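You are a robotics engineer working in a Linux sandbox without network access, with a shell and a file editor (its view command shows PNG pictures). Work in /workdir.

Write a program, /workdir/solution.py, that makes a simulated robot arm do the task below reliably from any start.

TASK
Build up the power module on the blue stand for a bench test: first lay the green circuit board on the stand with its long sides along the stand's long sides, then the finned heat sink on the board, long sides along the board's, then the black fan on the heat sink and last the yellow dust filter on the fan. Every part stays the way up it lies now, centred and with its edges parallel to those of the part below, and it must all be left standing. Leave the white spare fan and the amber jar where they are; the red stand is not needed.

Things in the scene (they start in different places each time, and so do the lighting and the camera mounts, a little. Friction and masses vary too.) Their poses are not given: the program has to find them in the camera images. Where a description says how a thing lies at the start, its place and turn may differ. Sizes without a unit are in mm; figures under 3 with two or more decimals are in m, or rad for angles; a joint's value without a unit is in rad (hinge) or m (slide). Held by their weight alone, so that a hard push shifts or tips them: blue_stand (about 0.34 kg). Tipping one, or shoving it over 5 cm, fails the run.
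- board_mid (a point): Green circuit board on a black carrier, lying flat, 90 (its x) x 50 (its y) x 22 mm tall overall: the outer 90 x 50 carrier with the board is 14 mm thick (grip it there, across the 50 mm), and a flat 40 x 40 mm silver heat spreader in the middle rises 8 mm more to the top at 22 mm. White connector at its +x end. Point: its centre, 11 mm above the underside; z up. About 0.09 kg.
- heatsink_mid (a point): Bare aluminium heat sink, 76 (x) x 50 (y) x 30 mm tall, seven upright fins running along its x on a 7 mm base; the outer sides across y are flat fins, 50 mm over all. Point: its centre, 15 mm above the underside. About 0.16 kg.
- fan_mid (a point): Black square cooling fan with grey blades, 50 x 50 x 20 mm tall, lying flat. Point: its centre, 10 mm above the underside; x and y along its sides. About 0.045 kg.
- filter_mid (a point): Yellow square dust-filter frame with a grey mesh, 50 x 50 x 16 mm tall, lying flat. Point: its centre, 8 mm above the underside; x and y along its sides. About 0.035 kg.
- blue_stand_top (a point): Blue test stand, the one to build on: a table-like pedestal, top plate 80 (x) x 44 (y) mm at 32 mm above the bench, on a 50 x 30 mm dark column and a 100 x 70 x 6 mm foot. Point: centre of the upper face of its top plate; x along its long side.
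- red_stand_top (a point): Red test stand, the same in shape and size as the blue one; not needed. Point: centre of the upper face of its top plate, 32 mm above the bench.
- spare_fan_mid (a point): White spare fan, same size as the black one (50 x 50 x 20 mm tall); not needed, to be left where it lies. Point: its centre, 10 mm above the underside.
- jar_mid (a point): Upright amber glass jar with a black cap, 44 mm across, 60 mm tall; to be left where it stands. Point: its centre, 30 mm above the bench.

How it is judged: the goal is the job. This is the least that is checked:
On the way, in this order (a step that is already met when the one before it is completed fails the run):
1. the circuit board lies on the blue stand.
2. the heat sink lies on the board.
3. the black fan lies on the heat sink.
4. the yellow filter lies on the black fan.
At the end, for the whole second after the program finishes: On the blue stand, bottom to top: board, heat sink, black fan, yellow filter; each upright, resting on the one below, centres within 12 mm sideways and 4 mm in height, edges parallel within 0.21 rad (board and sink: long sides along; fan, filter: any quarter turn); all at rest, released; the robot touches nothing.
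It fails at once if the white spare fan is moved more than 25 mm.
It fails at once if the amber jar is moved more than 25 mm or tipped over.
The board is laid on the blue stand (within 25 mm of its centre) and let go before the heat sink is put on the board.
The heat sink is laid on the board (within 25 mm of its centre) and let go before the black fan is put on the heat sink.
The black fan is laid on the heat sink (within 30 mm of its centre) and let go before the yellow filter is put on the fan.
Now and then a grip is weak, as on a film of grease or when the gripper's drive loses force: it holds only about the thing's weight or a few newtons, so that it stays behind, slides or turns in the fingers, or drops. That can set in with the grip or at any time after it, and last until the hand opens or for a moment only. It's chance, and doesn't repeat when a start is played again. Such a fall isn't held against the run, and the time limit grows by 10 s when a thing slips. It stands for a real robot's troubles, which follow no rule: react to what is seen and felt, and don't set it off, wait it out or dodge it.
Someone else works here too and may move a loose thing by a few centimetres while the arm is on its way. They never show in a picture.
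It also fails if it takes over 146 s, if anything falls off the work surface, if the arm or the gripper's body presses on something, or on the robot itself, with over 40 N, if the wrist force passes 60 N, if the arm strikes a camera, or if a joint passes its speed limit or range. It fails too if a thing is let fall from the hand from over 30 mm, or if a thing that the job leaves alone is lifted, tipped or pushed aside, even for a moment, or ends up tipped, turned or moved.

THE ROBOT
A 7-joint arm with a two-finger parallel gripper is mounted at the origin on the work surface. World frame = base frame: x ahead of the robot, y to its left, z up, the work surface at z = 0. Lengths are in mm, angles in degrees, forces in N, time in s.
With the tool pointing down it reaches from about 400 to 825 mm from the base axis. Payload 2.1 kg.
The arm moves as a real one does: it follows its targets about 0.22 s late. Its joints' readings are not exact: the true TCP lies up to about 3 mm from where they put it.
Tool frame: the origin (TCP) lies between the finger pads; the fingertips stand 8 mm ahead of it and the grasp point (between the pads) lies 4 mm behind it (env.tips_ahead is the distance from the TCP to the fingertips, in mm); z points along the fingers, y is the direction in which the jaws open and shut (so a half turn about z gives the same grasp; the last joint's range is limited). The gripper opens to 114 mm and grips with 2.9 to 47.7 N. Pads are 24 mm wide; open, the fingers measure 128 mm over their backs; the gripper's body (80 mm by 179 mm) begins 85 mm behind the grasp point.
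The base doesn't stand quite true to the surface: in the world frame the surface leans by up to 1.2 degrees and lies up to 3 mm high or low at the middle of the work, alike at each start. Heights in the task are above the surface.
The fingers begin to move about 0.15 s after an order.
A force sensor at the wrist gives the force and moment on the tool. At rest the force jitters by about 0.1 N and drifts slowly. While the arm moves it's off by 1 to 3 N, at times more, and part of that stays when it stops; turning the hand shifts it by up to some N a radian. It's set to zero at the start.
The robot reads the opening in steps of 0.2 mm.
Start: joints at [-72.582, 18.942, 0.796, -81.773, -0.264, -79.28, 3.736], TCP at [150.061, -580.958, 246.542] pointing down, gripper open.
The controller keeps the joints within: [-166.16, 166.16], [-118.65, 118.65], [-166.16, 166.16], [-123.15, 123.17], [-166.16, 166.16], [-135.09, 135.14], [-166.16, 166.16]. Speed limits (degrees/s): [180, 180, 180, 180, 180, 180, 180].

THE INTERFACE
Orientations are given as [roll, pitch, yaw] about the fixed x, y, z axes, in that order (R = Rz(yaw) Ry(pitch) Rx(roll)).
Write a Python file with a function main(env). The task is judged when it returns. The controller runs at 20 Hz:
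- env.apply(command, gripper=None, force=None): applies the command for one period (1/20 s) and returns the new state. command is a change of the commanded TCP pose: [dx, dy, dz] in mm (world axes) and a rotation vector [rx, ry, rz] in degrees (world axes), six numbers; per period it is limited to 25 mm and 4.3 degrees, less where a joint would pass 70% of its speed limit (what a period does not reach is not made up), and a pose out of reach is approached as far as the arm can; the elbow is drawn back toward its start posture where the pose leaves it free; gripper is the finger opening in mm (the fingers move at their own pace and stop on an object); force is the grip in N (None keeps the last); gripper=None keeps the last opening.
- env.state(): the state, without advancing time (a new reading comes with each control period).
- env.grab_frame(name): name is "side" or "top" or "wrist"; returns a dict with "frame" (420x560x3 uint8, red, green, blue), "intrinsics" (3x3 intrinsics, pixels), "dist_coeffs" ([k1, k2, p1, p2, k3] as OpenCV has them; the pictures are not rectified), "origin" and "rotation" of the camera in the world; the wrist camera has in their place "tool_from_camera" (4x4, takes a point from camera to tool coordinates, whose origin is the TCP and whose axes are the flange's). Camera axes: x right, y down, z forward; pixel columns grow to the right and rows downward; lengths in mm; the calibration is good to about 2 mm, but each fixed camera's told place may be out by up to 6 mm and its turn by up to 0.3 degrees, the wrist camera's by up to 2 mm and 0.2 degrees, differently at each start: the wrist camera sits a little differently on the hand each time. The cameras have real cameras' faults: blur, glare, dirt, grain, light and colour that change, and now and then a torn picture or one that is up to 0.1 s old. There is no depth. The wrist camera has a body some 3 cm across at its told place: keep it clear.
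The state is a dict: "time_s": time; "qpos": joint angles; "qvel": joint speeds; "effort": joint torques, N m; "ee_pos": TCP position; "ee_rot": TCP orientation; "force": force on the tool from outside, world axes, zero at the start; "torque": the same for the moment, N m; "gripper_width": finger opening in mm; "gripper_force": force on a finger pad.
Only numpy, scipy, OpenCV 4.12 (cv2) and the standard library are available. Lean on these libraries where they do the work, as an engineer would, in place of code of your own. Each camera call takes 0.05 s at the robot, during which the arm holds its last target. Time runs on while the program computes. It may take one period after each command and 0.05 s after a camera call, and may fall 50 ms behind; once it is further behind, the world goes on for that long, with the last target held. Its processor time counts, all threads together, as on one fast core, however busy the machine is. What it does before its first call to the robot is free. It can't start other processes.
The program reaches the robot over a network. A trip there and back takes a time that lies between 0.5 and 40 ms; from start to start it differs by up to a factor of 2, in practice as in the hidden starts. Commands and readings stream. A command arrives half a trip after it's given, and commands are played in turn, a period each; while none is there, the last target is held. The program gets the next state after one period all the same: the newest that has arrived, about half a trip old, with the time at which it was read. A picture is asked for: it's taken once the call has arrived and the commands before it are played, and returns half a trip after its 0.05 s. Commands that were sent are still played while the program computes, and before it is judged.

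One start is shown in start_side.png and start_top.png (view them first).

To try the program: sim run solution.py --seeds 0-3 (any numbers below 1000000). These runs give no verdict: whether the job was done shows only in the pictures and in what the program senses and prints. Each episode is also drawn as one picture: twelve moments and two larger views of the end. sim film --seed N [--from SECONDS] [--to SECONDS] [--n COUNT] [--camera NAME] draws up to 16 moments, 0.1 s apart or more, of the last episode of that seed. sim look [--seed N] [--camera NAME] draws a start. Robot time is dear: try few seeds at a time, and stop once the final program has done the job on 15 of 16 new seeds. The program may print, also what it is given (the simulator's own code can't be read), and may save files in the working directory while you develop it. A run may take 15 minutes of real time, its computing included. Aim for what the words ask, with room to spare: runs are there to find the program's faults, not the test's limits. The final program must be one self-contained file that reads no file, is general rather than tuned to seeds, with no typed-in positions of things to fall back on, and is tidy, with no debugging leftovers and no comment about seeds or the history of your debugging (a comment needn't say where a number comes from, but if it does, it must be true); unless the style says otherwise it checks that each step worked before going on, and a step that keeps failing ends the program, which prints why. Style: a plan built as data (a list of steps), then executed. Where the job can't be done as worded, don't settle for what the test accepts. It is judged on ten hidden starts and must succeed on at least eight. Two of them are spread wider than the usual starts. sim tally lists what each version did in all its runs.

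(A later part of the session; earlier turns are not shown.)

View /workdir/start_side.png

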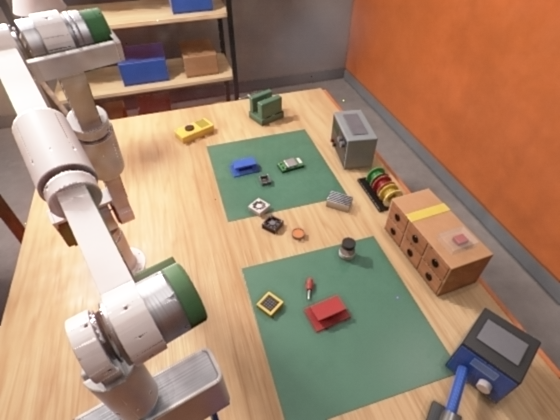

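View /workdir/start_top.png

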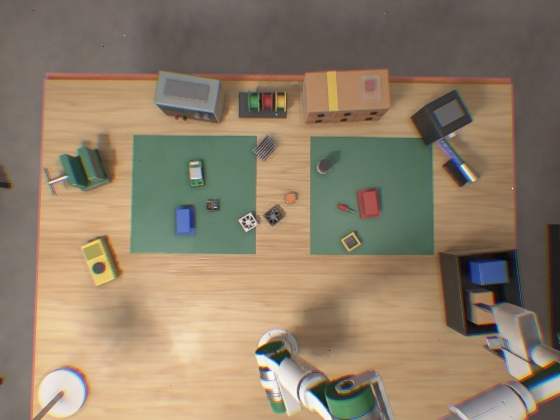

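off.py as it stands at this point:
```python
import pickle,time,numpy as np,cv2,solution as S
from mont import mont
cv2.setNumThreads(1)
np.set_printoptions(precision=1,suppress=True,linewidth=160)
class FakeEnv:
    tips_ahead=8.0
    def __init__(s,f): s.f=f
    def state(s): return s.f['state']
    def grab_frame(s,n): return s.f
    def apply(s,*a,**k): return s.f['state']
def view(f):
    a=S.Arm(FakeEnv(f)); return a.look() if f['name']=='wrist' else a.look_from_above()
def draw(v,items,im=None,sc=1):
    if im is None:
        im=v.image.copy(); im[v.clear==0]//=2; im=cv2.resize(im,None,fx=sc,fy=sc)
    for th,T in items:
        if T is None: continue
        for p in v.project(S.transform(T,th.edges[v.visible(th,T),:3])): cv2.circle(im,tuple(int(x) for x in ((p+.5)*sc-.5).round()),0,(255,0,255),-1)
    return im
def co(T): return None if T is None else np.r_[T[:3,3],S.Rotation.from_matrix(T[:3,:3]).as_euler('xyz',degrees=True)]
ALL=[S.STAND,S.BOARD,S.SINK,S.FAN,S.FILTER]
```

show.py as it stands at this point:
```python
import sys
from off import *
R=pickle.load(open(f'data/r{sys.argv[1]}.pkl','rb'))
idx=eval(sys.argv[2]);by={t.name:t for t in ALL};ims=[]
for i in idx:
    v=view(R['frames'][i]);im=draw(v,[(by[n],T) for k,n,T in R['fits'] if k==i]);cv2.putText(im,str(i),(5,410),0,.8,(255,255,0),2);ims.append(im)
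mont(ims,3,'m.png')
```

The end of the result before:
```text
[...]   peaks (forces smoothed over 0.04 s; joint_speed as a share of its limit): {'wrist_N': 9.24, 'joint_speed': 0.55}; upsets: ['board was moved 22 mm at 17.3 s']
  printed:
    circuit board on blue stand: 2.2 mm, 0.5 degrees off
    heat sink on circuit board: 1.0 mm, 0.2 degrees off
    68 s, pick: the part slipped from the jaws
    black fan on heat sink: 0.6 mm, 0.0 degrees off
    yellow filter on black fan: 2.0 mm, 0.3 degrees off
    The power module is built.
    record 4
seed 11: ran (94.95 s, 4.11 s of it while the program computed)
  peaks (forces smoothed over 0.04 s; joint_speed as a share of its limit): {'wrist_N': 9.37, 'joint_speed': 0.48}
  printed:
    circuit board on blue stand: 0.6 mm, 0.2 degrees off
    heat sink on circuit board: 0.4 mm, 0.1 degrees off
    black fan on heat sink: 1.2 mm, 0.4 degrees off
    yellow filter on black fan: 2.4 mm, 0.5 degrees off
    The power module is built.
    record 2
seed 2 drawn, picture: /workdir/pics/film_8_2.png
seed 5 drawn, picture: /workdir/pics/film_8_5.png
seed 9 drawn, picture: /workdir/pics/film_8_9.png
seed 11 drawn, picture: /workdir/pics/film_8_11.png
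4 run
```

```bash
cd /workdir; cat data/r3.txt; cat data/r4.txt; grep -h -E "bench|lower" data/r1.txt data/r2.txt
cat > tr.py <<'E'
import sys,pickle,numpy as np
np.set_printoptions(precision=1,suppress=True)
R=pickle.load(open(f'data/r{sys.argv[1]}.pkl','rb'))
for st,c,k in R['states']:
    if float(sys.argv[2])<=st['time_s']<=float(sys.argv[3]): print(round(st['time_s'],2),st['ee_pos'],st['force'],round(st['gripper_width'],1),round(st['gripper_force'],1),k['gripper'])
E
python3 tr.py 3 21.6 24.3;python3 tr.py 4 66 68.5
```

```text
  11.7 f5 bench blue stand 0.71 [451.8   8.7   0.   -0.   -0.   13.4]
  11.7 f5 bench circuit board 0.73 [ 286.9 -360.9   -0.     0.    -0.   -32.2]
  11.7 f5 bench heat sink 0.76 [696.6 180.7  -1.6   0.   -0.  161.3]
  11.7 f5 bench black fan 0.56 [391.6 279.7  -0.1  -0.    0.   35.2]
  11.7 f5 bench yellow filter 0.71 [ 672.  -153.    -0.1   -0.     0.    80.4]
  18.3 f6 search circuit board 0.81 [ 301.8 -369.     1.7   -1.     5.5  -32.4]
  18.3 f6 steadied circuit board 0.81 [ 301.8 -369.     1.7   -1.     5.5  -32.4] -> [ 303.4 -369.5   -0.     0.     0.   -32.6]
  20.2 f7 steadied circuit board 0.78 [ 303.5 -371.3    1.1   -2.8   -1.5  -31.9] -> [ 303.4 -369.9   -0.    -0.    -0.   -32.2]
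  22.8 f7 lower False hand [ 303.8 -370.1    5.8    0.    -0.1  -32.2] goal [ 303.4 -369.9    4. ]
  23.3 f8 grip circuit board 1.2 0.78 [-0.3 -1.2 -5.4  0.  -0.3 -0.2] w 49.9 F 7.5
  23.8 f8 PRINT 24 s, pick: the part slipped from the jaws
  28.1 f9 search circuit board 0.77 [ 301.  -368.     0.8    3.8    5.8  -32.8]
  28.1 f9 search circuit board 0.77 [ 300.8 -368.4    1.6    2.6    5.9  -32.9]
  30.0 f10 search circuit board 0.8 [ 302.  -369.    -0.8    3.5    2.7  -32.9]
  30.0 f10 steadied circuit board 0.8 [ 302.  -369.    -0.8    3.5    2.7  -32.9] -> [ 302.  -370.5   -0.     0.     0.   -32.9]
  31.6 f11 steadied circuit board 0.78 [ 302.1 -371.1   -0.9   -0.5   -0.7  -32.5] -> [ 302.1 -370.9   -0.1    0.    -0.   -32.6]
  33.9 f11 lower False hand [ 302.  -370.7    4.4    0.     0.   -32.6] goal [ 302.1 -370.9    3.9]
  34.5 f12 grip circuit board 1.4 0.78 [-0.1 -1.2 -4.2  0.  -0.2 -0.2] w 49.6 F 30.0
  35.7 f13 grip circuit board 1.1 0.79 [ 0.2 -1.4 -3.6  0.  -0.6 -0.3] w 49.6 F 30.0
  39.8 f14 grip circuit board 1.0 0.78 [-0.  -1.2 -4.   0.  -0.1 -0. ] w 49.6 F 30.0
  39.8 f14 search blue stand 0.69 [451.    9.6  -0.1  -0.   -0.   13.6]
  42.4 f15 grip circuit board 0.5 0.79 [-0.2 -1.2 -4.4  0.  -0.  -0. ] w 49.6 F 30.0
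  42.8 f15 lower False hand [452.   11.   44.5  -0.1  -0.   13.6] goal [451.   10.8  43.4]
  43.6 f15 lower True hand [451.3  10.9  36.   -0.1   0.1  13.6] goal [451.   10.8  30.4]
  45.3 f15 released
  47.5 f16 search circuit board 0.8 [451.8   9.5  32.    0.    0.   13.4]
  47.5 f16 PRINT circuit board on blue stand: 0.7 mm, 0.2 degrees off
  49.6 f17 search heat sink 0.8 [695.3 181.9  -0.5  -0.6  -0.6 161.3]
  49.6 f17 steadied heat sink 0.8 [695.3 181.9  -0.5  -0.6  -0.6 161.3] -> [695.5 181.6  -0.1  -0.   -0.  161.3]
  51.8 f18 steadied heat sink 0.81 [695.3 181.3  -0.3   0.3   0.3 161.4] -> [695.2 181.5  -0.2   0.    0.  161.4]
  54.1 f18 lower False hand [695.1 181.4   8.2  -0.    0.  -18.6] goal [695.2 181.5   7.8]
  54.7 f19 grip heat sink 1.4 0.79 [ -0.1  -1.5  -8.   -0.    0.3 179.9] w 49.9 F 30.0
  55.9 f20 grip heat sink 0.0 0.78 [ -0.1  -1.5  -7.9  -0.    0.3 179.9] w 49.9 F 30.0
  59.7 f21 grip heat sink 3.1 0.57 [  -2.    -1.5   -7.5    0.    -2.6 -179.7] w 49.9 F 30.0
  59.7 f21 search circuit board 0.82 [450.9   9.1  31.9  -0.    0.   13.6]
  61.4 f22 grip heat sink 0.3 0.58 [  -1.8   -1.5   -7.6    0.1   -2.4 -179.8] w 49.9 F 30.0
  61.9 f22 lower False hand [453.4  11.5  69.8   0.   -2.6  13.4] goal [452.   10.9  68.6]
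  62.6 f22 lower True hand [452.4  11.2  62.7   0.   -2.5  13.2] goal [452.   10.9  55.6]
  64.4 f22 released
  65.6 f23 search heat sink 0.76 [453.6  10.   54.    0.   -0.   12.9]
  65.6 f23 PRINT heat sink on circuit board: 2.9 mm, 0.7 degrees off
  67.4 f24 search black fan 0.63 [390.3 280.2  -0.3   0.3   1.6  35.5]
  67.4 f24 steadied black fan 0.63 [390.3 280.2  -0.3   0.3   1.6  35.5] -> [390.8 280.5   0.   -0.    0.   35.6]
  69.5 f25 steadied black fan 0.6 [390.8 281.1  -0.5   1.4  -0.7  35.2] -> [391.  280.7  -0.    0.   -0.   35.4]
  71.8 f25 lower False hand [391.  280.7   4.4  -0.    0.   35.4] goal [391.  280.7   4. ]
  72.3 f26 grip black fan 2.0 0.59 [-0.8 -1.5 -4.3  0.   0.3  0. ] w 49.9 F 18.0
  73.6 f27 grip black fan 0.9 0.6 [-1.  -1.3 -4.8  0.  -0.2 -0.1] w 49.9 F 16.2
  77.3 f28 grip black fan 1.6 0.62 [-1.  -1.4 -3.9  0.   1.2 -0. ] w 49.9 F 16.2
  77.3 f28 search heat sink 0.83 [452.9   9.9  54.   -0.   -0.   13. ]
  79.1 f29 grip black fan 0.3 0.68 [-0.9 -1.4 -4.   0.   0.7  0.1] w 49.9 F 16.2
  79.6 f29 lower False hand [454.5  11.5  96.8  -0.   -1.   13. ] goal [453.4  11.4  95. ]
  80.8 f29 lower False hand [454.2  11.2  82.6  -0.1  -0.9  13. ] goal [453.4  11.4  82. ]
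  80.9 f30 grip black fan 5.9 0.64 [-1.3 -1.4  1.2  0.   2.3  0.1] w 49.9 F 16.3
  82.6 f30 released
  83.8 f31 search black fan 0.62 [454.2   9.9  84.1  -0.    0.   12.9]
  83.8 f31 PRINT black fan on heat sink: 1.3 mm, 0.1 degrees off
  86.3 f32 search yellow filter 0.76 [ 671.9 -152.1    1.9    1.5   -3.4   80.3]
  86.3 f32 steadied yellow filter 0.76 [ 671.9 -152.1    1.9    1.5   -3.4   80.3] -> [ 672.1 -152.9    0.     0.     0.    80.6]
  88.6 f33 steadied yellow filter 0.75 [ 672.1 -152.8    0.6    0.3   -0.4   80.3] -> [ 672.  -152.8    0.1    0.    -0.    80.2]
  90.8 f33 lower False hand [ 671.9 -152.8    4.5    0.     0.    -9.8] goal [ 672.  -152.8    4.1]
  91.3 f34 grip yellow filter 2.5 0.72 [-1.  -1.3 -5.  -0.   1.3 -0.1] w 49.8 F 30.0
  92.6 f35 grip yellow filter 0.6 0.71 [-1.3 -1.3 -5.4 -0.   1.5 -0. ] w 49.8 F 30.0
  96.3 f36 grip yellow filter 1.3 0.59 [-0.7 -1.3 -5.7  0.  -0.4  0.1] w 49.8 F 30.0
  96.3 f36 search black fan 0.6 [453.9   9.8  84.1   0.    0.   13. ]
  97.7 f37 grip yellow filter 0.3 0.58 [-0.5 -1.3 -5.6  0.  -0.7  0. ] w 49.8 F 30.0
  98.2 f37 lower False hand [454.3  11.2 116.9  -0.    0.7  12.9] goal [454.2  11.2 116.6]
  99.2 f37 lower True hand [455.   11.2 108.1  -0.    0.7  13. ] goal [454.2  11.2 103.6]
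 100.8 f37 released
 102.0 f38 search yellow filter 0.75 [455.3   9.8 104.1   0.    0.   12.8]
 102.0 f38 PRINT yellow filter on black fan: 1.5 mm, 0.2 degrees off
 102.0 f38 PRINT The power module is built.
  11.7 f5 bench blue stand 0.64 [ 402.7 -395.7   -0.2   -0.     0.     3.8]
  11.7 f5 bench circuit board 0.77 [ 579.1 -388.2   -0.2   -0.    -0.    84.3]
  11.7 f5 bench heat sink 0.74 [491.5 152.9  -2.6   0.   -0.  176.9]
  11.7 f5 bench black fan 0.4 [ 476.5 -115.9   -0.1   -0.     0.    53. ]
  11.7 f5 bench yellow filter 0.63 [678.5 233.8  -0.3   0.    0.   69.8]
  18.7 f6 search circuit board 0.79 [ 559.1 -396.9   -2.4   -1.3   -0.5   84.4]
  18.7 f6 steadied circuit board 0.79 [ 559.1 -396.9   -2.4   -1.3   -0.5   84.4] -> [ 558.8 -397.2   -0.2   -0.     0.    84.4]
  21.1 f7 steadied circuit board 0.77 [ 558.4 -395.5   -2.8    1.4   -1.3   84.7] -> [ 558.6 -396.7   -0.2    0.     0.    84.6]
  23.8 f7 lower False hand [ 558.8 -396.9    5.8    0.1   -0.   -95.4] goal [ 558.6 -396.7    3.8]
  24.4 f8 grip circuit board 3.7 0.76 [  -1.5   -2.1   -7.2    0.1   -1.5 -179.7] w 49.4 F 30.0
  25.6 f9 grip circuit board 0.2 0.75 [  -1.5   -2.1   -7.2    0.2   -1.6 -179.7] w 49.4 F 30.0
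  30.2 f10 grip circuit board 3.6 0.77 [  -0.2   -1.7   -5.3    0.1    0.  -180. ] w 49.4 F 30.0
  30.2 f10 search blue stand 0.69 [ 403.6 -395.2   -0.1   -0.    -0.     4.1]
  32.7 f11 grip circuit board 3.0 0.75 [  -1.3   -1.7   -7.3    0.2   -1.  -179.9] w 49.4 F 30.0
  34.7 f11 lower False hand [ 405.5 -394.    47.1    0.    -1.1    4. ] goal [ 404.6 -393.5   46.3]
  35.6 f11 lower True hand [ 405.6 -394.2   37.1    0.    -1.1    3.6] goal [ 404.6 -393.5   33.3]
  37.3 f11 released
  39.6 f12 search circuit board 0.79 [ 405.7 -396.    31.8   -0.    -0.  -176.4]
  39.6 f12 PRINT circuit board on blue stand: 2.2 mm, 0.5 degrees off
  42.6 f13 search heat sink 0.8 [490.8 153.6   1.    0.5   0.1 176.8]
  42.6 f13 steadied heat sink 0.8 [490.8 153.6   1.    0.5   0.1 176.8] -> [490.7 153.9   0.2   0.   -0.  176.9]
  44.1 f14 steadied heat sink 0.81 [490.1 153.4   0.2   0.1   0.1 176.9] -> [490.1 153.4   0.    0.   -0.  176.9]
  46.8 f14 lower False hand [490.8 153.7   9.2   0.   -0.1  -3.1] goal [490.1 153.4   8. ]
  47.4 f15 grip heat sink 1.7 0.77 [ -0.6  -1.9  -7.9   0.    0.2 179.9] w 49.9 F 30.0
  48.6 f16 grip heat sink 3.2 0.77 [ -0.5  -1.9 -11.    0.    0.5 179.9] w 49.9 F 30.0
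  53.5 f17 grip heat sink 0.9 0.69 [  0.1  -1.7 -10.9   0.    1.4 179.9] w 49.9 F 30.0
  53.5 f17 search circuit board 0.81 [ 405.5 -395.7   31.9    0.    -0.  -176.4]
  55.5 f18 grip heat sink 0.3 0.73 [  0.1  -1.8 -10.7   0.    1.3 179.9] w 49.9 F 30.0
  56.0 f18 lower False hand [ 405.1 -393.5   72.4    0.     1.3    3.7] goal [ 405.5 -393.9   71.7]
  56.8 f18 lower True hand [ 405.2 -393.6   65.6   -0.     1.2    3.8] goal [ 405.5 -393.9   58.7]
  58.5 f18 released
  59.8 f19 search heat sink 0.81 [ 404.5 -395.5   54.2   -0.     0.     3.7]
  59.8 f19 PRINT heat sink on circuit board: 1.0 mm, 0.2 degrees off
  62.5 f20 search black fan 0.68 [ 476.3 -113.9   -1.     1.4    0.1   53. ]
  62.5 f20 steadied black fan 0.68 [ 476.3 -113.9   -1.     1.4    0.1   53. ] -> [ 476.7 -114.3   -0.    -0.     0.    53. ]
  64.2 f21 steadied black fan 0.72 [ 475.8 -113.9   -1.2    0.4    0.1   53. ] -> [ 476.1 -114.3   -0.1   -0.     0.    52.9]
  66.5 f21 lower False hand [ 476.  -114.2    4.4   -0.     0.   -37.1] goal [ 476.1 -114.3    3.9]
  67.0 f22 grip black fan 2.1 0.69 [-0.8 -1.8 -4.3  0.   0.6  0.2] w 49.9 F 4.0
  67.8 f22 PRINT 68 s, pick: the part slipped from the jaws
  71.7 f23 search black fan 0.68 [ 474.8 -116.1   -0.7    1.1   -0.1   53. ]
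  71.7 f23 search black fan 0.68 [ 475.4 -116.7    0.8   -1.3    0.1   52.9]
  73.4 f24 search black fan 0.67 [ 473.9 -115.8   -1.9    0.8    1.4   53.2]
  73.4 f24 steadied black fan 0.67 [ 473.9 -115.8   -1.9    0.8    1.4   53.2] -> [ 474.5 -115.8   -0.1   -0.     0.    53. ]
  75.3 f25 steadied black fan 0.73 [ 473.2 -115.1   -1.     1.8    0.    53.2] -> [ 473.9 -115.7    0.     0.     0.    53. ]
  77.5 f25 lower False hand [ 473.8 -115.7    4.4   -0.     0.   -37. ] goal [ 473.9 -115.7    4. ]
  78.1 f26 grip black fan 2.0 0.71 [-0.5 -1.9 -4.   0.   0.1 -0.1] w 49.8 F 30.0
  79.3 f27 grip black fan 0.6 0.69 [-0.7 -1.7 -4.3  0.   0.6 -0.2] w 49.8 F 30.0
  83.1 f28 grip black fan 1.7 0.71 [ 0.1 -2.1 -3.   0.   0.2 -0.1] w 49.8 F 30.0
  83.1 f28 search heat sink 0.84 [ 403.  -393.6   54.4   -0.    -0.     3.7]
  85.4 f29 grip black fan 0.6 0.66 [-0.2 -2.  -3.4  0.1  0.4 -0. ] w 49.8 F 30.0
  85.8 f29 lower False hand [ 404.7 -393.4   95.3   -0.    -0.4  -86.3] goal [ 405.1 -393.6   94.4]
  86.7 f29 lower True hand [ 404.7 -393.5   87.8   -0.    -0.4  -86.3] goal [ 405.1 -393.6   81.4]
  88.3 f29 released
  89.4 f30 search black fan 0.59 [ 403.3 -394.1   84.    -0.    -0.     3.7]
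  89.4 f30 PRINT black fan on heat sink: 0.6 mm, 0.0 degrees off
  93.0 f31 search yellow filter 0.74 [676.5 234.5   1.7  -1.1   1.7  70.5]
  93.0 f31 steadied yellow filter 0.74 [676.5 234.5   1.7  -1.1   1.7  70.5] -> [676.2 235.    0.    0.   -0.   70.4]
  95.3 f32 steadied yellow filter 0.74 [677.2 233.2   1.3  -1.    0.   70.5] -> [676.8 233.5   0.1   0.   -0.   70.5]
  97.5 f32 lower False hand [676.6 233.4   4.3  -0.    0.  -19.5] goal [676.8 233.5   4.1]
  98.0 f33 grip yellow filter 2.4 0.64 [-0.7 -1.9 -4.1  0.  -0.3 -0.1] w 49.8 F 30.0
  99.3 f34 grip yellow filter 0.2 0.63 [-0.8 -1.9 -4.2  0.  -0.2 -0.1] w 49.8 F 30.0
 104.8 f35 grip yellow filter 1.8 0.7 [-1.6 -1.9 -5.   0.   1.5 -0. ] w 49.8 F 30.0
 104.8 f35 search black fan 0.6 [ 403.1 -393.9   84.1   -0.    -0.     3.7]
 106.9 f36 grip yellow filter 0.5 0.7 [-1.8 -1.8 -5.3  0.   1.7 -0. ] w 49.8 F 30.0
 107.4 f36 lower False hand [ 404.5 -395.3  116.6   -0.    -1.7  -86.3] goal [ 405.  -395.4  116.4]
 108.4 f36 lower True hand [ 404.6 -395.7  108.2    0.    -1.8  -86.3] goal [ 405.  -395.4  103.4]
 110.0 f36 released
 111.1 f37 search yellow filter 0.75 [ 403.3 -395.8  104.2    0.     0.     4. ]
 111.1 f37 PRINT yellow filter on black fan: 2.0 mm, 0.3 degrees off
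 111.1 f37 PRINT The power module is built.
  11.7 f5 bench blue stand 0.67 [ 474.4 -120.4   -0.    -0.    -0.    27.2]
  11.7 f5 bench circuit board 0.74 [ 430.9  291.3   -0.1    0.     0.  -133.2]
  11.7 f5 bench heat sink 0.73 [414.1 150.5  -2.9   0.    0.  165.4]
  11.7 f5 bench black fan 0.51 [687.   66.4  -0.4  -0.   -0.   38.3]
  11.7 f5 bench yellow filter 0.64 [ 586.1 -196.9   -0.7   -0.    -0.    65.6]
  20.5 f7 lower False hand [430.2 292.5   4.    0.    0.   46.9] goal [430.4 292.6   3.6]
  28.7 f11 lower False hand [ 475.1 -116.5   46.4   -0.2   -0.1   27.3] goal [ 474.6 -116.6   44.3]
  29.8 f11 lower True hand [ 475.  -116.5   35.5   -0.1   -0.    27.3] goal [ 474.6 -116.6   31.3]
  40.4 f14 lower False hand [413.8 150.8   8.1  -0.    0.  -14.5] goal [413.9 150.9   7.7]
  48.1 f18 lower False hand [ 476.5 -116.8   69.5   -0.1    0.1   27.3] goal [ 475.  -116.    69.4]
  49.0 f18 lower True hand [ 475.9 -116.3   61.7   -0.     0.5   27.4] goal [ 475.  -116.    56.4]
  58.1 f21 lower False hand [687.7  67.4   4.2   0.    0.   38.2] goal [687.8  67.4   3.9]
  66.4 f25 lower False hand [ 475.7 -116.6   95.7    0.    -0.8   27.4] goal [ 475.8 -116.3   95.4]
  67.3 f25 lower True hand [ 475.3 -116.5   88.     0.    -0.9   27. ] goal [ 475.8 -116.3   82.4]
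  76.9 f28 lower False hand [ 586.2 -196.8    4.3   -0.     0.   -24.5] goal [ 586.3 -196.8    4. ]
  84.2 f32 lower False hand [ 477.4 -116.4  118.4   -0.1   -0.7   27.2] goal [ 476.3 -116.2  117.1]
  85.1 f32 lower True hand [ 476.1 -116.4  108.1   -0.    -0.6   27.2] goal [ 476.3 -116.2  104.1]
  11.7 f5 bench blue stand 0.75 [599.6 -51.7  -0.4  -0.    0.   20.8]
  11.7 f5 bench circuit board 0.76 [ 394.9 -219.    -0.4   -0.     0.    40.9]
  11.7 f5 bench heat sink 0.64 [307.8 340.   -0.7   0.   -0.  135.6]
  11.7 f5 bench black fan 0.51 [519.9 313.7  -0.3  -0.    0.   80.7]
  11.7 f5 bench yellow filter 0.67 [565.1  43.   -0.   -0.    0.   31. ]
  22.4 f7 lower False hand [ 397.9 -219.1    4.2    0.     0.    40.9] goal [ 398.  -219.2    3.8]
  30.2 f11 lower False hand [599.1 -50.3  44.3   0.1  -0.3  21. ] goal [599.4 -50.1  44.1]
  31.2 f11 lower True hand [599.6 -50.1  35.5   0.1  -0.5  21. ] goal [599.4 -50.1  31.1]
  43.4 f14 lower False hand [310.6 346.1   9.4  -0.2  -0.  136.2] goal [309.6 344.7   7.8]
  52.4 f18 lower False hand [599.9 -50.   72.7   0.2  -0.4  20.8] goal [600.  -50.1  70.8]
  53.4 f18 lower True hand [599.7 -50.1  62.7   0.2  -0.2  20.9] goal [600.  -50.1  57.8]
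  62.4 f21 lower False hand [518.  315.4   4.2  -0.    0.   -8.9] goal [518.3 315.2   3.8]
  71.1 f25 lower False hand [599.1 -50.1  96.2   0.   -0.9  21. ] goal [599.4 -50.1  95.4]
  72.0 f25 lower True hand [599.9 -50.3  88.1  -0.   -1.   20.5] goal [599.4 -50.1  82.4]
  81.5 f28 lower False hand [562.8  46.2   4.3  -0.    0.  -58.6] goal [562.9  46.2   3.9]
  89.7 f32 lower False hand [601.3 -50.2 117.2  -0.   -1.   20.5] goal [601.  -50.2 116.8]
  90.7 f32 lower True hand [602.1 -50.7 108.   -0.1  -1.   20.2] goal [601.  -50.2 103.8]
21.62 [ 303.1 -369.6   35.3] [0.1 0.4 0. ] 66.0 0.0 None
21.67 [ 303.1 -369.7   35.4] [-0.2  0.3  0.4] 66.0 0.0 None
21.72 [ 303.2 -369.7   35.6] [-0.   0.   0.4] 66.0 0.0 None
21.77 [ 303.3 -369.8   35.7] [0.1 0.1 0.2] 66.0 0.0 None
21.82 [ 303.4 -369.9   35.5] [0.3 0.2 0.2] 66.0 0.0 None
21.87 [ 303.5 -369.9   35.1] [ 0.2 -0.1  0.1] 66.0 0.0 None
21.92 [ 303.7 -370.    34.6] [ 0.4 -0.2  0.2] 66.0 0.0 None
21.97 [ 303.9 -370.2   34. ] [-0.1 -0.2  0.4] 66.0 0.0 None
22.02 [ 304.1 -370.4   32.9] [ 0.4 -0.5  0.2] 66.0 0.0 None
22.07 [ 304.  -370.4   31.4] [ 0.5 -0.2  0.4] 66.0 0.0 None
22.12 [ 303.9 -370.4   29.6] [0.1 0.1 0.5] 66.0 0.0 None
22.17 [ 303.8 -370.4   27.8] [-0.2  0.1  0.5] 66.0 0.0 None
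22.22 [ 303.8 -370.3   25.9] [0.4 0.3 0.2] 66.0 0.0 None
22.27 [ 303.8 -370.3   24. ] [0.  0.  0.2] 66.0 0.0 None
22.32 [ 303.8 -370.2   22.1] [0.1 0.2 0.1] 66.0 0.0 None
22.37 [ 303.8 -370.2   20.3] [ 0.4 -0.1  0.2] 66.0 0.0 None
22.42 [ 303.8 -370.2   18.5] [ 0.1 -0.1  0.2] 66.0 0.0 None
22.47 [ 303.8 -370.2   16.7] [-0.  -0.1 -0.2] 66.0 0.0 None
22.52 [ 303.8 -370.2   14.9] [ 0.1  0.1 -0.2] 66.0 0.0 None
22.57 [ 303.8 -370.2   13.2] [ 0.1 -0.1 -0.2] 66.0 0.0 None
22.62 [ 303.7 -370.1   11.9] [ 0.1 -0.2  0.1] 66.0 0.0 None
22.67 [ 303.7 -370.1   10.9] [-0.1  0.2 -0.1] 66.0 0.0 None
22.72 [ 303.8 -370.1   10.3] [ 0.1  0.3 -0. ] 66.0 0.0 None
22.77 [ 303.8 -370.1    9.9] [-0.2 -0.1  0.2] 66.0 0.0 None
22.82 [ 303.9 -370.1    9.7] [0.1 0.2 0.4] 66.0 0.0 0.0
22.87 [ 304.  -370.1    9.5] [0.1 0.2 0.2] 66.0 0.0 0.0
22.92 [ 304.  -370.1    9.4] [0.  0.3 0.3] 66.0 0.0 0.0
22.97 [ 303.9 -370.1    9.3] [-0.   0.1  0.2] 63.8 0.0 0.0
23.02 [ 303.9 -370.1    9.2] [0.1 0.3 0.4] 58.6 0.0 0.0
23.07 [ 303.9 -370.     9.1] [ 0.2  0.7 -0.1] 52.4 0.0 0.0
23.12 [ 303.8 -369.9    9. ] [-0.   0.2  1.1] 49.4 30.0 0.0
23.17 [ 303.8 -369.9    9. ] [0.2 0.2 1.9] 49.4 30.0 0.0
23.22 [ 303.8 -369.9    9. ] [0.3 0.6 2.7] 49.4 30.0 0.0
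23.32 [ 303.8 -369.9    8.7] [0.2 0.4 0.7] 49.9 7.5 None
23.38 [ 303.7 -369.9    8.6] [0.2 0.5 0.9] 49.9 4.6 None
23.43 [ 303.7 -369.9    8.5] [0.1 0.4 0.7] 49.9 4.3 None
23.48 [ 303.7 -369.8    8.4] [0.1 0.4 0.7] 49.9 4.3 None
23.52 [ 303.6 -369.8    8.3] [0.  0.3 0.8] 49.9 4.3 None
23.57 [ 303.6 -369.9    8.3] [ 0.1  0.3 -0.1] 49.9 4.3 None
23.62 [ 303.4 -370.     8.6] [ 0.1  0.3 -0.4] 49.9 4.3 None
23.68 [ 303.3 -370.1    9.4] [ 0.3  0.3 -0.3] 49.9 4.3 None
23.73 [ 302.8 -369.6   10.7] [-0.  -0.1 -0.3] 49.9 4.3 None
23.77 [ 302.2 -369.    12.4] [0.5 0.3 0.2] 48.4 0.2 None
23.82 [ 301.8 -368.9   14.9] [ 0.2 -0.1 -0.2] 45.9 4.0 None
23.88 [ 301.7 -368.8   17.7] [-0.3 -0.  -0.2] 39.9 6.4 None
23.93 [ 302.1 -369.    20.5] [-0.3 -0.  -0.5] 39.9 4.2 None
23.98 [ 302.5 -369.3   22.7] [-0.2  0.1 -0.3] 39.9 4.3 None
24.02 [ 302.7 -369.7   24.4] [0.2 0.6 4.2] 37.9 7.2 None
24.07 [ 302.7 -369.9   26.2] [-0.  -0.2  0.8] 26.2 0.0 None
24.12 [ 303.1 -370.2   26.5] [0.4 0.3 0.3] 12.7 0.0 None
24.18 [ 303.6 -370.4   26.8] [0.5 0.3 0.1] 4.3 0.0 None
24.23 [ 304.  -370.4   27. ] [0.4 0.1 0.4] 1.5 0.0 None
24.27 [ 304.1 -370.1   27.1] [0.2 0.2 0.1] 0.5 0.0 None
66.0 [ 476.1 -114.4   21. ] [-0.4  0.5 -0.4] 66.0 0.0 None
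66.05 [ 476.1 -114.4   19.3] [-0.5  1.  -0.7] 66.0 0.0 None
66.1 [ 476.1 -114.4   17.5] [-0.6  0.5 -0.4] 66.0 0.0 None
66.15 [ 476.1 -114.4   15.8] [-0.2  0.6 -0.3] 66.0 0.0 None
66.2 [ 476.1 -114.4   14.1] [-0.2  0.7 -0. ] 66.0 0.0 None
66.25 [ 476.1 -114.3   12.4] [-0.4  0.6 -0.3] 66.0 0.0 None
66.3 [ 476.  -114.3   11.1] [-0.5  0.  -0.1] 66.0 0.0 None
66.35 [ 476.  -114.3   10.1] [-0.6  0.3 -0.2] 66.0 0.0 None
66.4 [ 476.1 -114.3    9.5] [-0.4  0.3 -0.3] 66.0 0.0 None
66.45 [ 476.1 -114.3    9.1] [-0.3  0.2 -0.1] 66.0 0.0 None
66.5 [ 476.1 -114.4    8.9] [-0.   0.2 -0.1] 66.0 0.0 0.0
66.55 [ 476.1 -114.4    8.7] [-0.3  0.3 -0.1] 66.0 0.0 0.0
66.6 [ 476.1 -114.4    8.6] [-0.1  0.3  0. ] 66.0 0.0 0.0
66.65 [ 476.1 -114.4    8.6] [-0.2  0.2 -0.2] 63.8 0.0 0.0
66.7 [ 476.2 -114.3    8.5] [ 0.1  0.1 -0.2] 58.6 0.0 0.0
66.75 [ 476.2 -114.3    8.5] [ 0.1  0.4 -0.4] 52.4 0.1 0.0
66.8 [ 476.2 -114.3    8.5] [-0.2  0.2  0.2] 49.8 30.0 0.0
66.85 [ 476.2 -114.3    8.5] [ 0.  -0.   0.2] 49.8 30.0 0.0
66.9 [ 476.2 -114.3    8.5] [-0.  -0.   0.3] 49.8 30.0 0.0
67.02 [ 476.2 -114.3    8.5] [-0.1  0.3  0.1] 49.9 4.0 None
67.07 [ 476.1 -114.3    8.4] [-0.1  0.2 -0.2] 49.9 1.1 None
67.12 [ 476.1 -114.2    8.4] [-0.   0.3 -0.2] 49.9 0.9 None
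67.17 [ 476.1 -114.2    8.4] [ 0.   0.2 -0.2] 49.9 0.8 None
67.22 [ 476.  -114.3    8.4] [-0.   0.1 -0.4] 49.9 0.8 None
67.27 [ 476.  -114.3    8.4] [-0.1  0.3 -0.3] 49.9 0.8 None
67.32 [ 475.9 -114.3    8.4] [ 0.3  0.3 -0.5] 49.9 0.8 None
67.37 [ 475.1 -114.2    8.4] [ 0.3  0.2 -0.3] 49.9 0.8 None
67.42 [ 474.1 -114.     8.9] [ 0.4  0.4 -0.7] 49.9 0.8 None
67.47 [ 473.2 -113.8   10.3] [-0.3  0.7 -0.7] 50.1 0.8 None
67.52 [ 473.  -113.8   12.8] [-0.4  0.3 -0.5] 49.9 0.8 None
67.57 [ 473.5 -113.9   15.9] [-0.5  0.3  0.2] 49.9 0.8 None
67.62 [ 474.2 -114.1   19. ] [-0.2  0.2 -0.3] 49.9 0.8 None
67.67 [ 474.8 -114.3   21.7] [-0.2  0.5 -0.1] 49.9 0.8 None
67.72 [ 475.3 -114.4   23.8] [-0.5  0.3  0.2] 47.1 0.0 None
67.77 [ 475.8 -114.4   25.5] [-0.1  0.8 -0.1] 33.6 0.0 None
67.82 [ 475.9 -114.3   26.5] [-0.3  0.7 -0.1] 20.0 0.0 None
67.87 [ 475.9 -114.3   27.1] [-0.1  0.5 -0.3] 7.8 0.0 None
67.92 [ 475.9 -114.4   27.5] [-0.1  0.3 -0.3] 2.7 0.0 None
67.97 [ 476.  -114.4   27.8] [-0.4  0.4 -0.4] 1.0 0.0 None
68.02 [ 476.  -114.4   28. ] [-0.2  0.5 -0.3] 0.5 0.0 None
68.07 [ 476.1 -114.4   28.1] [-0.1  0.4 -0.5] 0.5 0.0 None
68.12 [ 476.1 -114.4   28.2] [-0.3  0.4 -0.7] 0.5 0.0 None
68.17 [ 476.1 -114.4   28.3] [-0.2  0.5 -0.7] 0.5 0.0 0.0
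68.22 [ 476.1 -114.5   28.3] [-0.1  0.5 -0.4] 0.5 0.0 0.0
68.27 [ 476.2 -114.5   28.3] [ 0.1  0.4 -0.4] 0.5 0.0 0.0
68.32 [ 476.2 -114.5   28.4] [-0.1  0.4 -0.6] 0.5 0.0 0.0
68.37 [ 476.2 -114.5   28.4] [-0.1  0.6 -0.5] 0.5 0.0 0.0
68.42 [ 476.2 -114.5   28.4] [-0.2  0.4 -0.6] 0.5 0.0 0.0
68.47 [ 476.2 -114.5   28.4] [ 0.   0.4 -0.6] 0.5 0.0 0.0
```

```bash
cd /workdir; cat > t2.py <<'E'
from off import *
import sys
for r in range(5):
    R=pickle.load(open(f'data/r{r}.pkl','rb'));vs=[view(f) for f in R['frames'][1:6]]
    res={t:[] for t in ALL}
    for v in vs:
        centre = v.slide(v.origin + v.camera[:3, 2], 20.0) * [0.95, 0.95, 1]
        p=S.Patch(v,centre,240.,22.,2.)
        for th in ALL:
            for T in p.candidates(th,3):
                top=v.slide(S.transform(T,np.array([0,0,th.height])),th.height)
                if not 365<S.norm(top[:2])<830: continue
                s=S.fit([v],th,S.pose(*top[:2],yaw=S.heading(T)),S.RESTING,(8,3,1.5))
                if s.score>.2: res[th].append(s)
    for th in ALL:
        out=[]
        for s in sorted(res[th],key=lambda s:-s.score):
            if all(S.norm((s.pose-o)[:2,3])>15 for o in out):
                out.append(s.pose)
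                if len(out)<=2: print(r,th.name[:8] if len(out)==1 else '        ',s.pose[:2,3].round(),round(s.score,2),[round(float(S.fit([v],th,s.pose,S.RESTING).score),2) for v in vs if S.edge_score(v,th,s.pose) is not None])
E
python3 t2.py; python3 show.py 3 '[20,21,22,27,28,30,34,36,38]'
```

View /workdir/m.png

```text
0 blue sta [ 426. -337.] 0.67 [0.65, 0.67, 0.57]
0          [700. 116.] 0.32 [0.22, 0.32]
0 circuit  [451. 254.] 0.74 [0.73]
0          [465. 238.] 0.45 [0.45]
0 heat sin [644. 179.] 0.78 [0.75, 0.78]
0          [636. -84.] 0.31 [0.31, 0.14, 0.1]
0 black fa [ 545. -134.] 0.66 [0.66, 0.63, 0.46]
0          [452. 261.] 0.34 [0.34]
0 yellow f [501. -25.] 0.62 [0.63, 0.62]
1 blue sta [ 474. -120.] 0.67 [0.67]
1          [415. 151.] 0.27 [0.24, 0.27]
1 circuit  [431. 291.] 0.74 [0.74]
1          [ 628. -300.] 0.42 [0.25, 0.42, 0.28]
1 heat sin [415. 149.] 0.75 [0.75, 0.72]
1          [ 369. -237.] 0.27 [0.27, 0.18]
1 black fa [688.  68.] 0.62 [0.58, 0.62]
1          [424. 144.] 0.35 [0.0, 0.36]
1 yellow f [ 586. -197.] 0.69 [0.66, 0.69, 0.63]
1          [351. 634.] 0.26 [0.26]
2 blue sta [597. -53.] 0.77 [0.77, 0.75, 0.79]
2          [312. 335.] 0.34 [0.35, 0.31]
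2 circuit  [ 394. -219.] 0.78 [0.77, 0.76]
2          [671. -88.] 0.4 [0.25, 0.4, 0.21]
2 heat sin [309. 341.] 0.77 [0.55, 0.77]
2          [323. 335.] 0.48 [0.48, 0.52]
2 black fa [521. 315.] 0.67 [0.52, 0.67, 0.67]
2          [ 399. -217.] 0.41 [0.41, 0.41]
2 yellow f [564.  43.] 0.69 [0.69, 0.66]
2          [ 395. -217.] 0.26 [0.26, 0.22]
3 blue sta [452.   9.] 0.71 [0.71]
3          [ 290. -368.] 0.35 [0.35]
3 circuit  [ 287. -361.] 0.72 [0.73]
3          [494. 516.] 0.42 [0.31, 0.42]
3 heat sin [697. 181.] 0.76 [0.78, 0.77]
3          [690. 165.] 0.59 [0.59, 0.58]
3 black fa [392. 279.] 0.6 [0.6, 0.56]
3 yellow f [ 671. -153.] 0.72 [0.72, 0.71]
3          [ 674. -137.] 0.29 [0.3, 0.24]
4 blue sta [ 405. -396.] 0.65 [0.65, 0.65]
4          [ 389. -397.] 0.44 [0.42, 0.44]
4 circuit  [ 580. -389.] 0.79 [0.78, 0.79]
4          [ 582. -367.] 0.48 [0.43, 0.47]
4 heat sin [491. 152.] 0.79 [0.79, 0.78, 0.7]
4          [440. 556.] 0.26 [0.26]
4 black fa [ 477. -116.] 0.68 [0.68, 0.0]
4          [ 574. -382.] 0.41 [0.41, 0.39]
4 yellow f [679. 234.] 0.72 [0.65, 0.72, 0.61]
4          [349. 633.] 0.27 [0.27]
```

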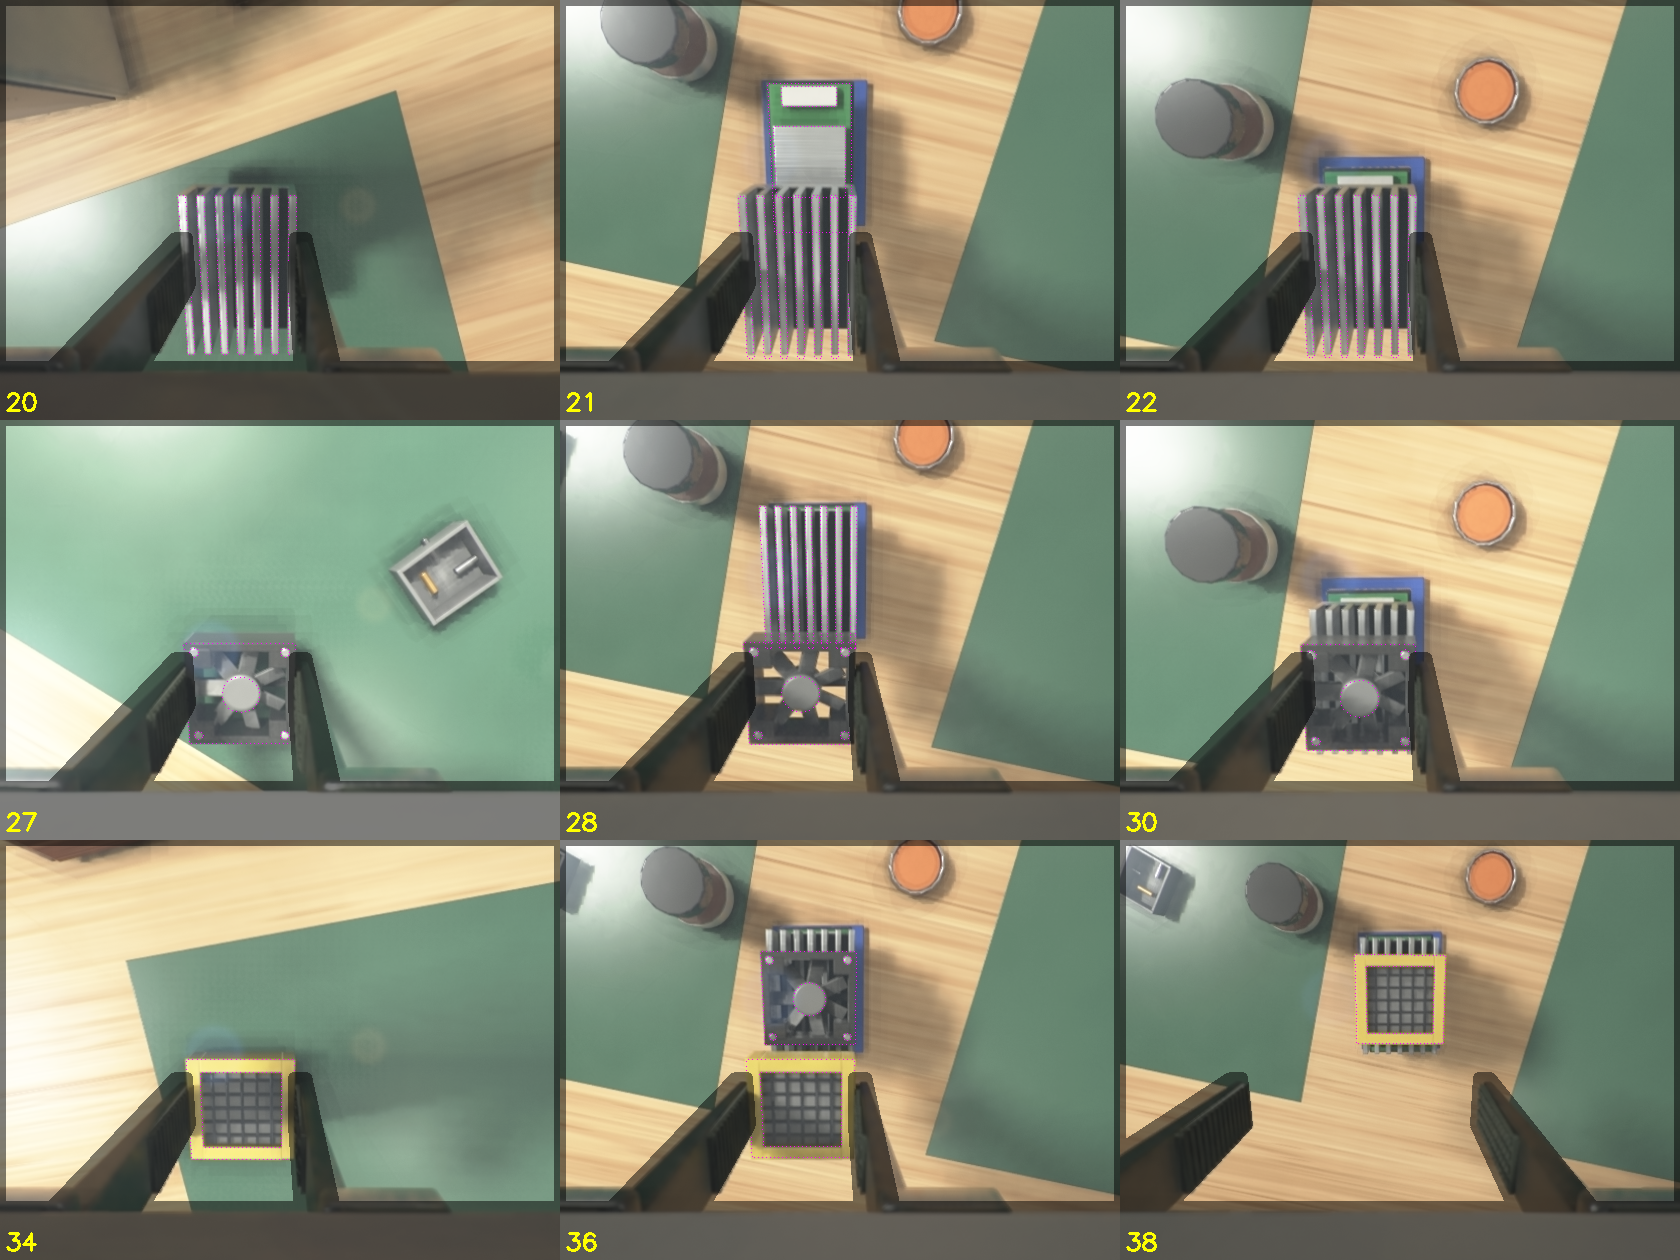

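```bash
cd /workdir; cat > t3.py <<'E'
from off import *
import glob
S.is_white_fan=lambda *a:False
def L(v,T,rows): return np.median(S.sample(v.image,v.project(S.transform(T,rows[:,:3]))[None]))
for r in range(5):
    R=pickle.load(open(f'data/r{r}.pkl','rb'));vs=[view(f) for f in R['frames'][1:6]]
    for v in vs:
        centre = v.slide(v.origin + v.camera[:3, 2], 20.0) * [0.95, 0.95, 1]
        p=S.Patch(v,centre,240.,22.,2.);th=S.FAN
        for T in p.candidates(th,4):
            top=v.slide(S.transform(T,np.array([0,0,th.height])),th.height)
            s=S.fit([v],th,S.pose(*top[:2],yaw=S.heading(T)),S.RESTING,(8,3,1.5))
            if s.score>.38:
                f,h=L(v,s.pose,S.rectangle(46,46,20,0)),L(v,s.pose,S.disc(4,20));print(r,s.pose[:2,3].round(),round(s.score,2),f,h,round(f/h,2))
    print('close',[round(L(v,T,S.rectangle(46,46,20,0))/L(v,T,S.disc(4,20)),2).item() for k,n,T in R['fits'] if n=='black fan' for v in [view(R['frames'][k])]])
E
python3 t3.py
cat > t4.py <<'E'
from off import *
ims=[]
for l in list(open('looks.txt'))[:20]:
    im=cv2.imread(l.strip())[:,:,::-1].copy()
    image=cv2.GaussianBlur(im,(0,0),1.0)
    ratio=np.log((image+10.)/(cv2.medianBlur(image,41)+10.))
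    hsv=cv2.cvtColor(image,cv2.COLOR_RGB2HSV)
    odd=(np.ptp(ratio,axis=2)>0.18)|(ratio.mean(2)>0.35)|((hsv[...,1]<45)&(hsv[...,2]<0.6*np.median(hsv[100:350,100:450,2])))
    odd=cv2.morphologyEx(odd.astype(np.uint8),cv2.MORPH_OPEN,np.ones((3,3)))>0
    im[odd]=(255,0,255);ims.append(im[70:330,70:490])
mont(ims,4,'m.png')
E
python3 t4.py
```

View /workdir/m.png

```text
0 [ 373. -228.] 0.65 168.0 169.0 0.99
0 [ 373. -228.] 0.65 168.0 169.0 0.99
0 [ 374. -228.] 0.65 168.0 169.0 0.99
0 [ 374. -228.] 0.64 167.0 169.0 0.99
0 [ 375. -229.] 0.62 156.0 157.0 0.99
0 [ 545. -134.] 0.66 85.0 118.0 0.72
0 [ 375. -229.] 0.62 155.5 157.0 0.99
0 [ 375. -229.] 0.62 156.0 157.0 0.99
0 [504. -25.] 0.51 165.0 90.5 1.82
0 [503. -25.] 0.52 165.0 89.0 1.85
0 [504. -26.] 0.5 164.0 90.0 1.82
0 [504. -22.] 0.48 108.0 93.0 1.16
close [0.63, 0.63, 0.66, 0.64, 0.64, 0.62, 0.6, 0.6, 0.65]
1 [ 378. -240.] 0.68 205.5 208.5 0.99
1 [ 378. -240.] 0.68 205.0 208.5 0.98
1 [ 378. -240.] 0.68 205.5 208.5 0.99
1 [ 378. -240.] 0.68 205.0 208.5 0.98
1 [ 381. -239.] 0.63 192.0 193.0 0.99
1 [ 586. -198.] 0.58 170.0 94.5 1.8
1 [ 380. -239.] 0.63 192.0 193.0 0.99
1 [ 586. -198.] 0.58 170.0 94.5 1.8
1 [ 589. -194.] 0.55 143.0 79.5 1.8
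1 [687.  66.] 0.57 62.0 99.0 0.63
1 [ 589. -194.] 0.54 143.0 78.0 1.83
1 [688.  68.] 0.62 49.0 88.0 0.56
1 [429. 286.] 0.38 99.0 166.0 0.6
close [0.57, 0.57, 0.64, 0.78, 0.79, 0.78, 0.79, 0.57, 0.59]
2 [ 592. -468.] 0.64 226.0 226.0 1.0
2 [ 399. -217.] 0.41 135.0 199.5 0.68
2 [ 402. -219.] 0.4 137.5 248.0 0.55
2 [565.  42.] 0.53 226.0 111.5 2.03
2 [565.  42.] 0.53 226.0 111.5 2.03
2 [565.  42.] 0.54 226.0 112.5 2.01
2 [565.  42.] 0.52 224.0 111.5 2.01
2 [520. 313.] 0.67 92.0 152.0 0.61
2 [567.  45.] 0.52 244.0 127.5 1.91
2 [564.  49.] 0.51 159.0 116.0 1.37
2 [521. 315.] 0.67 102.0 163.0 0.63
2 [317. 329.] 0.39 171.5 199.5 0.86
close [0.6, 0.6, 0.61, 0.51, 0.53, 0.61, 0.61, 0.62, 0.57]
3 [ 488. -412.] 0.66 221.0 222.0 1.0
3 [ 488. -412.] 0.66 221.0 222.0 1.0
3 [ 488. -412.] 0.66 221.0 222.0 1.0
3 [ 488. -412.] 0.66 221.0 222.0 1.0
3 [ 490. -412.] 0.62 231.5 231.0 1.0
3 [ 671. -154.] 0.58 219.0 128.0 1.71
3 [ 671. -154.] 0.58 219.0 128.0 1.71
3 [ 490. -411.] 0.65 227.0 231.0 0.98
3 [ 673. -151.] 0.55 195.0 115.0 1.7
3 [ 673. -150.] 0.53 192.0 112.5 1.71
3 [ 673. -152.] 0.55 193.5 115.0 1.68
3 [392. 279.] 0.6 91.0 143.0 0.64
3 [392. 280.] 0.59 92.0 143.0 0.64
3 [392. 281.] 0.55 81.0 131.0 0.62
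close [0.62, 0.62, 0.6, 0.58, 0.59, 0.61, 0.62, 0.61, 0.61, 0.62]
4 [ 574. -382.] 0.41 116.0 183.0 0.63
4 [ 477. -116.] 0.68 133.0 168.0 0.79
4 [ 585. -384.] 0.4 115.5 229.5 0.5
4 [404. 241.] 0.64 222.0 222.0 1.0
4 [678. 234.] 0.58 189.0 123.0 1.54
4 [404. 241.] 0.65 222.0 222.0 1.0
4 [678. 234.] 0.57 189.0 123.5 1.53
close [0.58, 0.58, 0.64, 0.59, 0.59, 0.59, 0.59, 0.6, 0.63, 0.59, 0.61, 0.57, 0.58, 0.59, 0.69]
```

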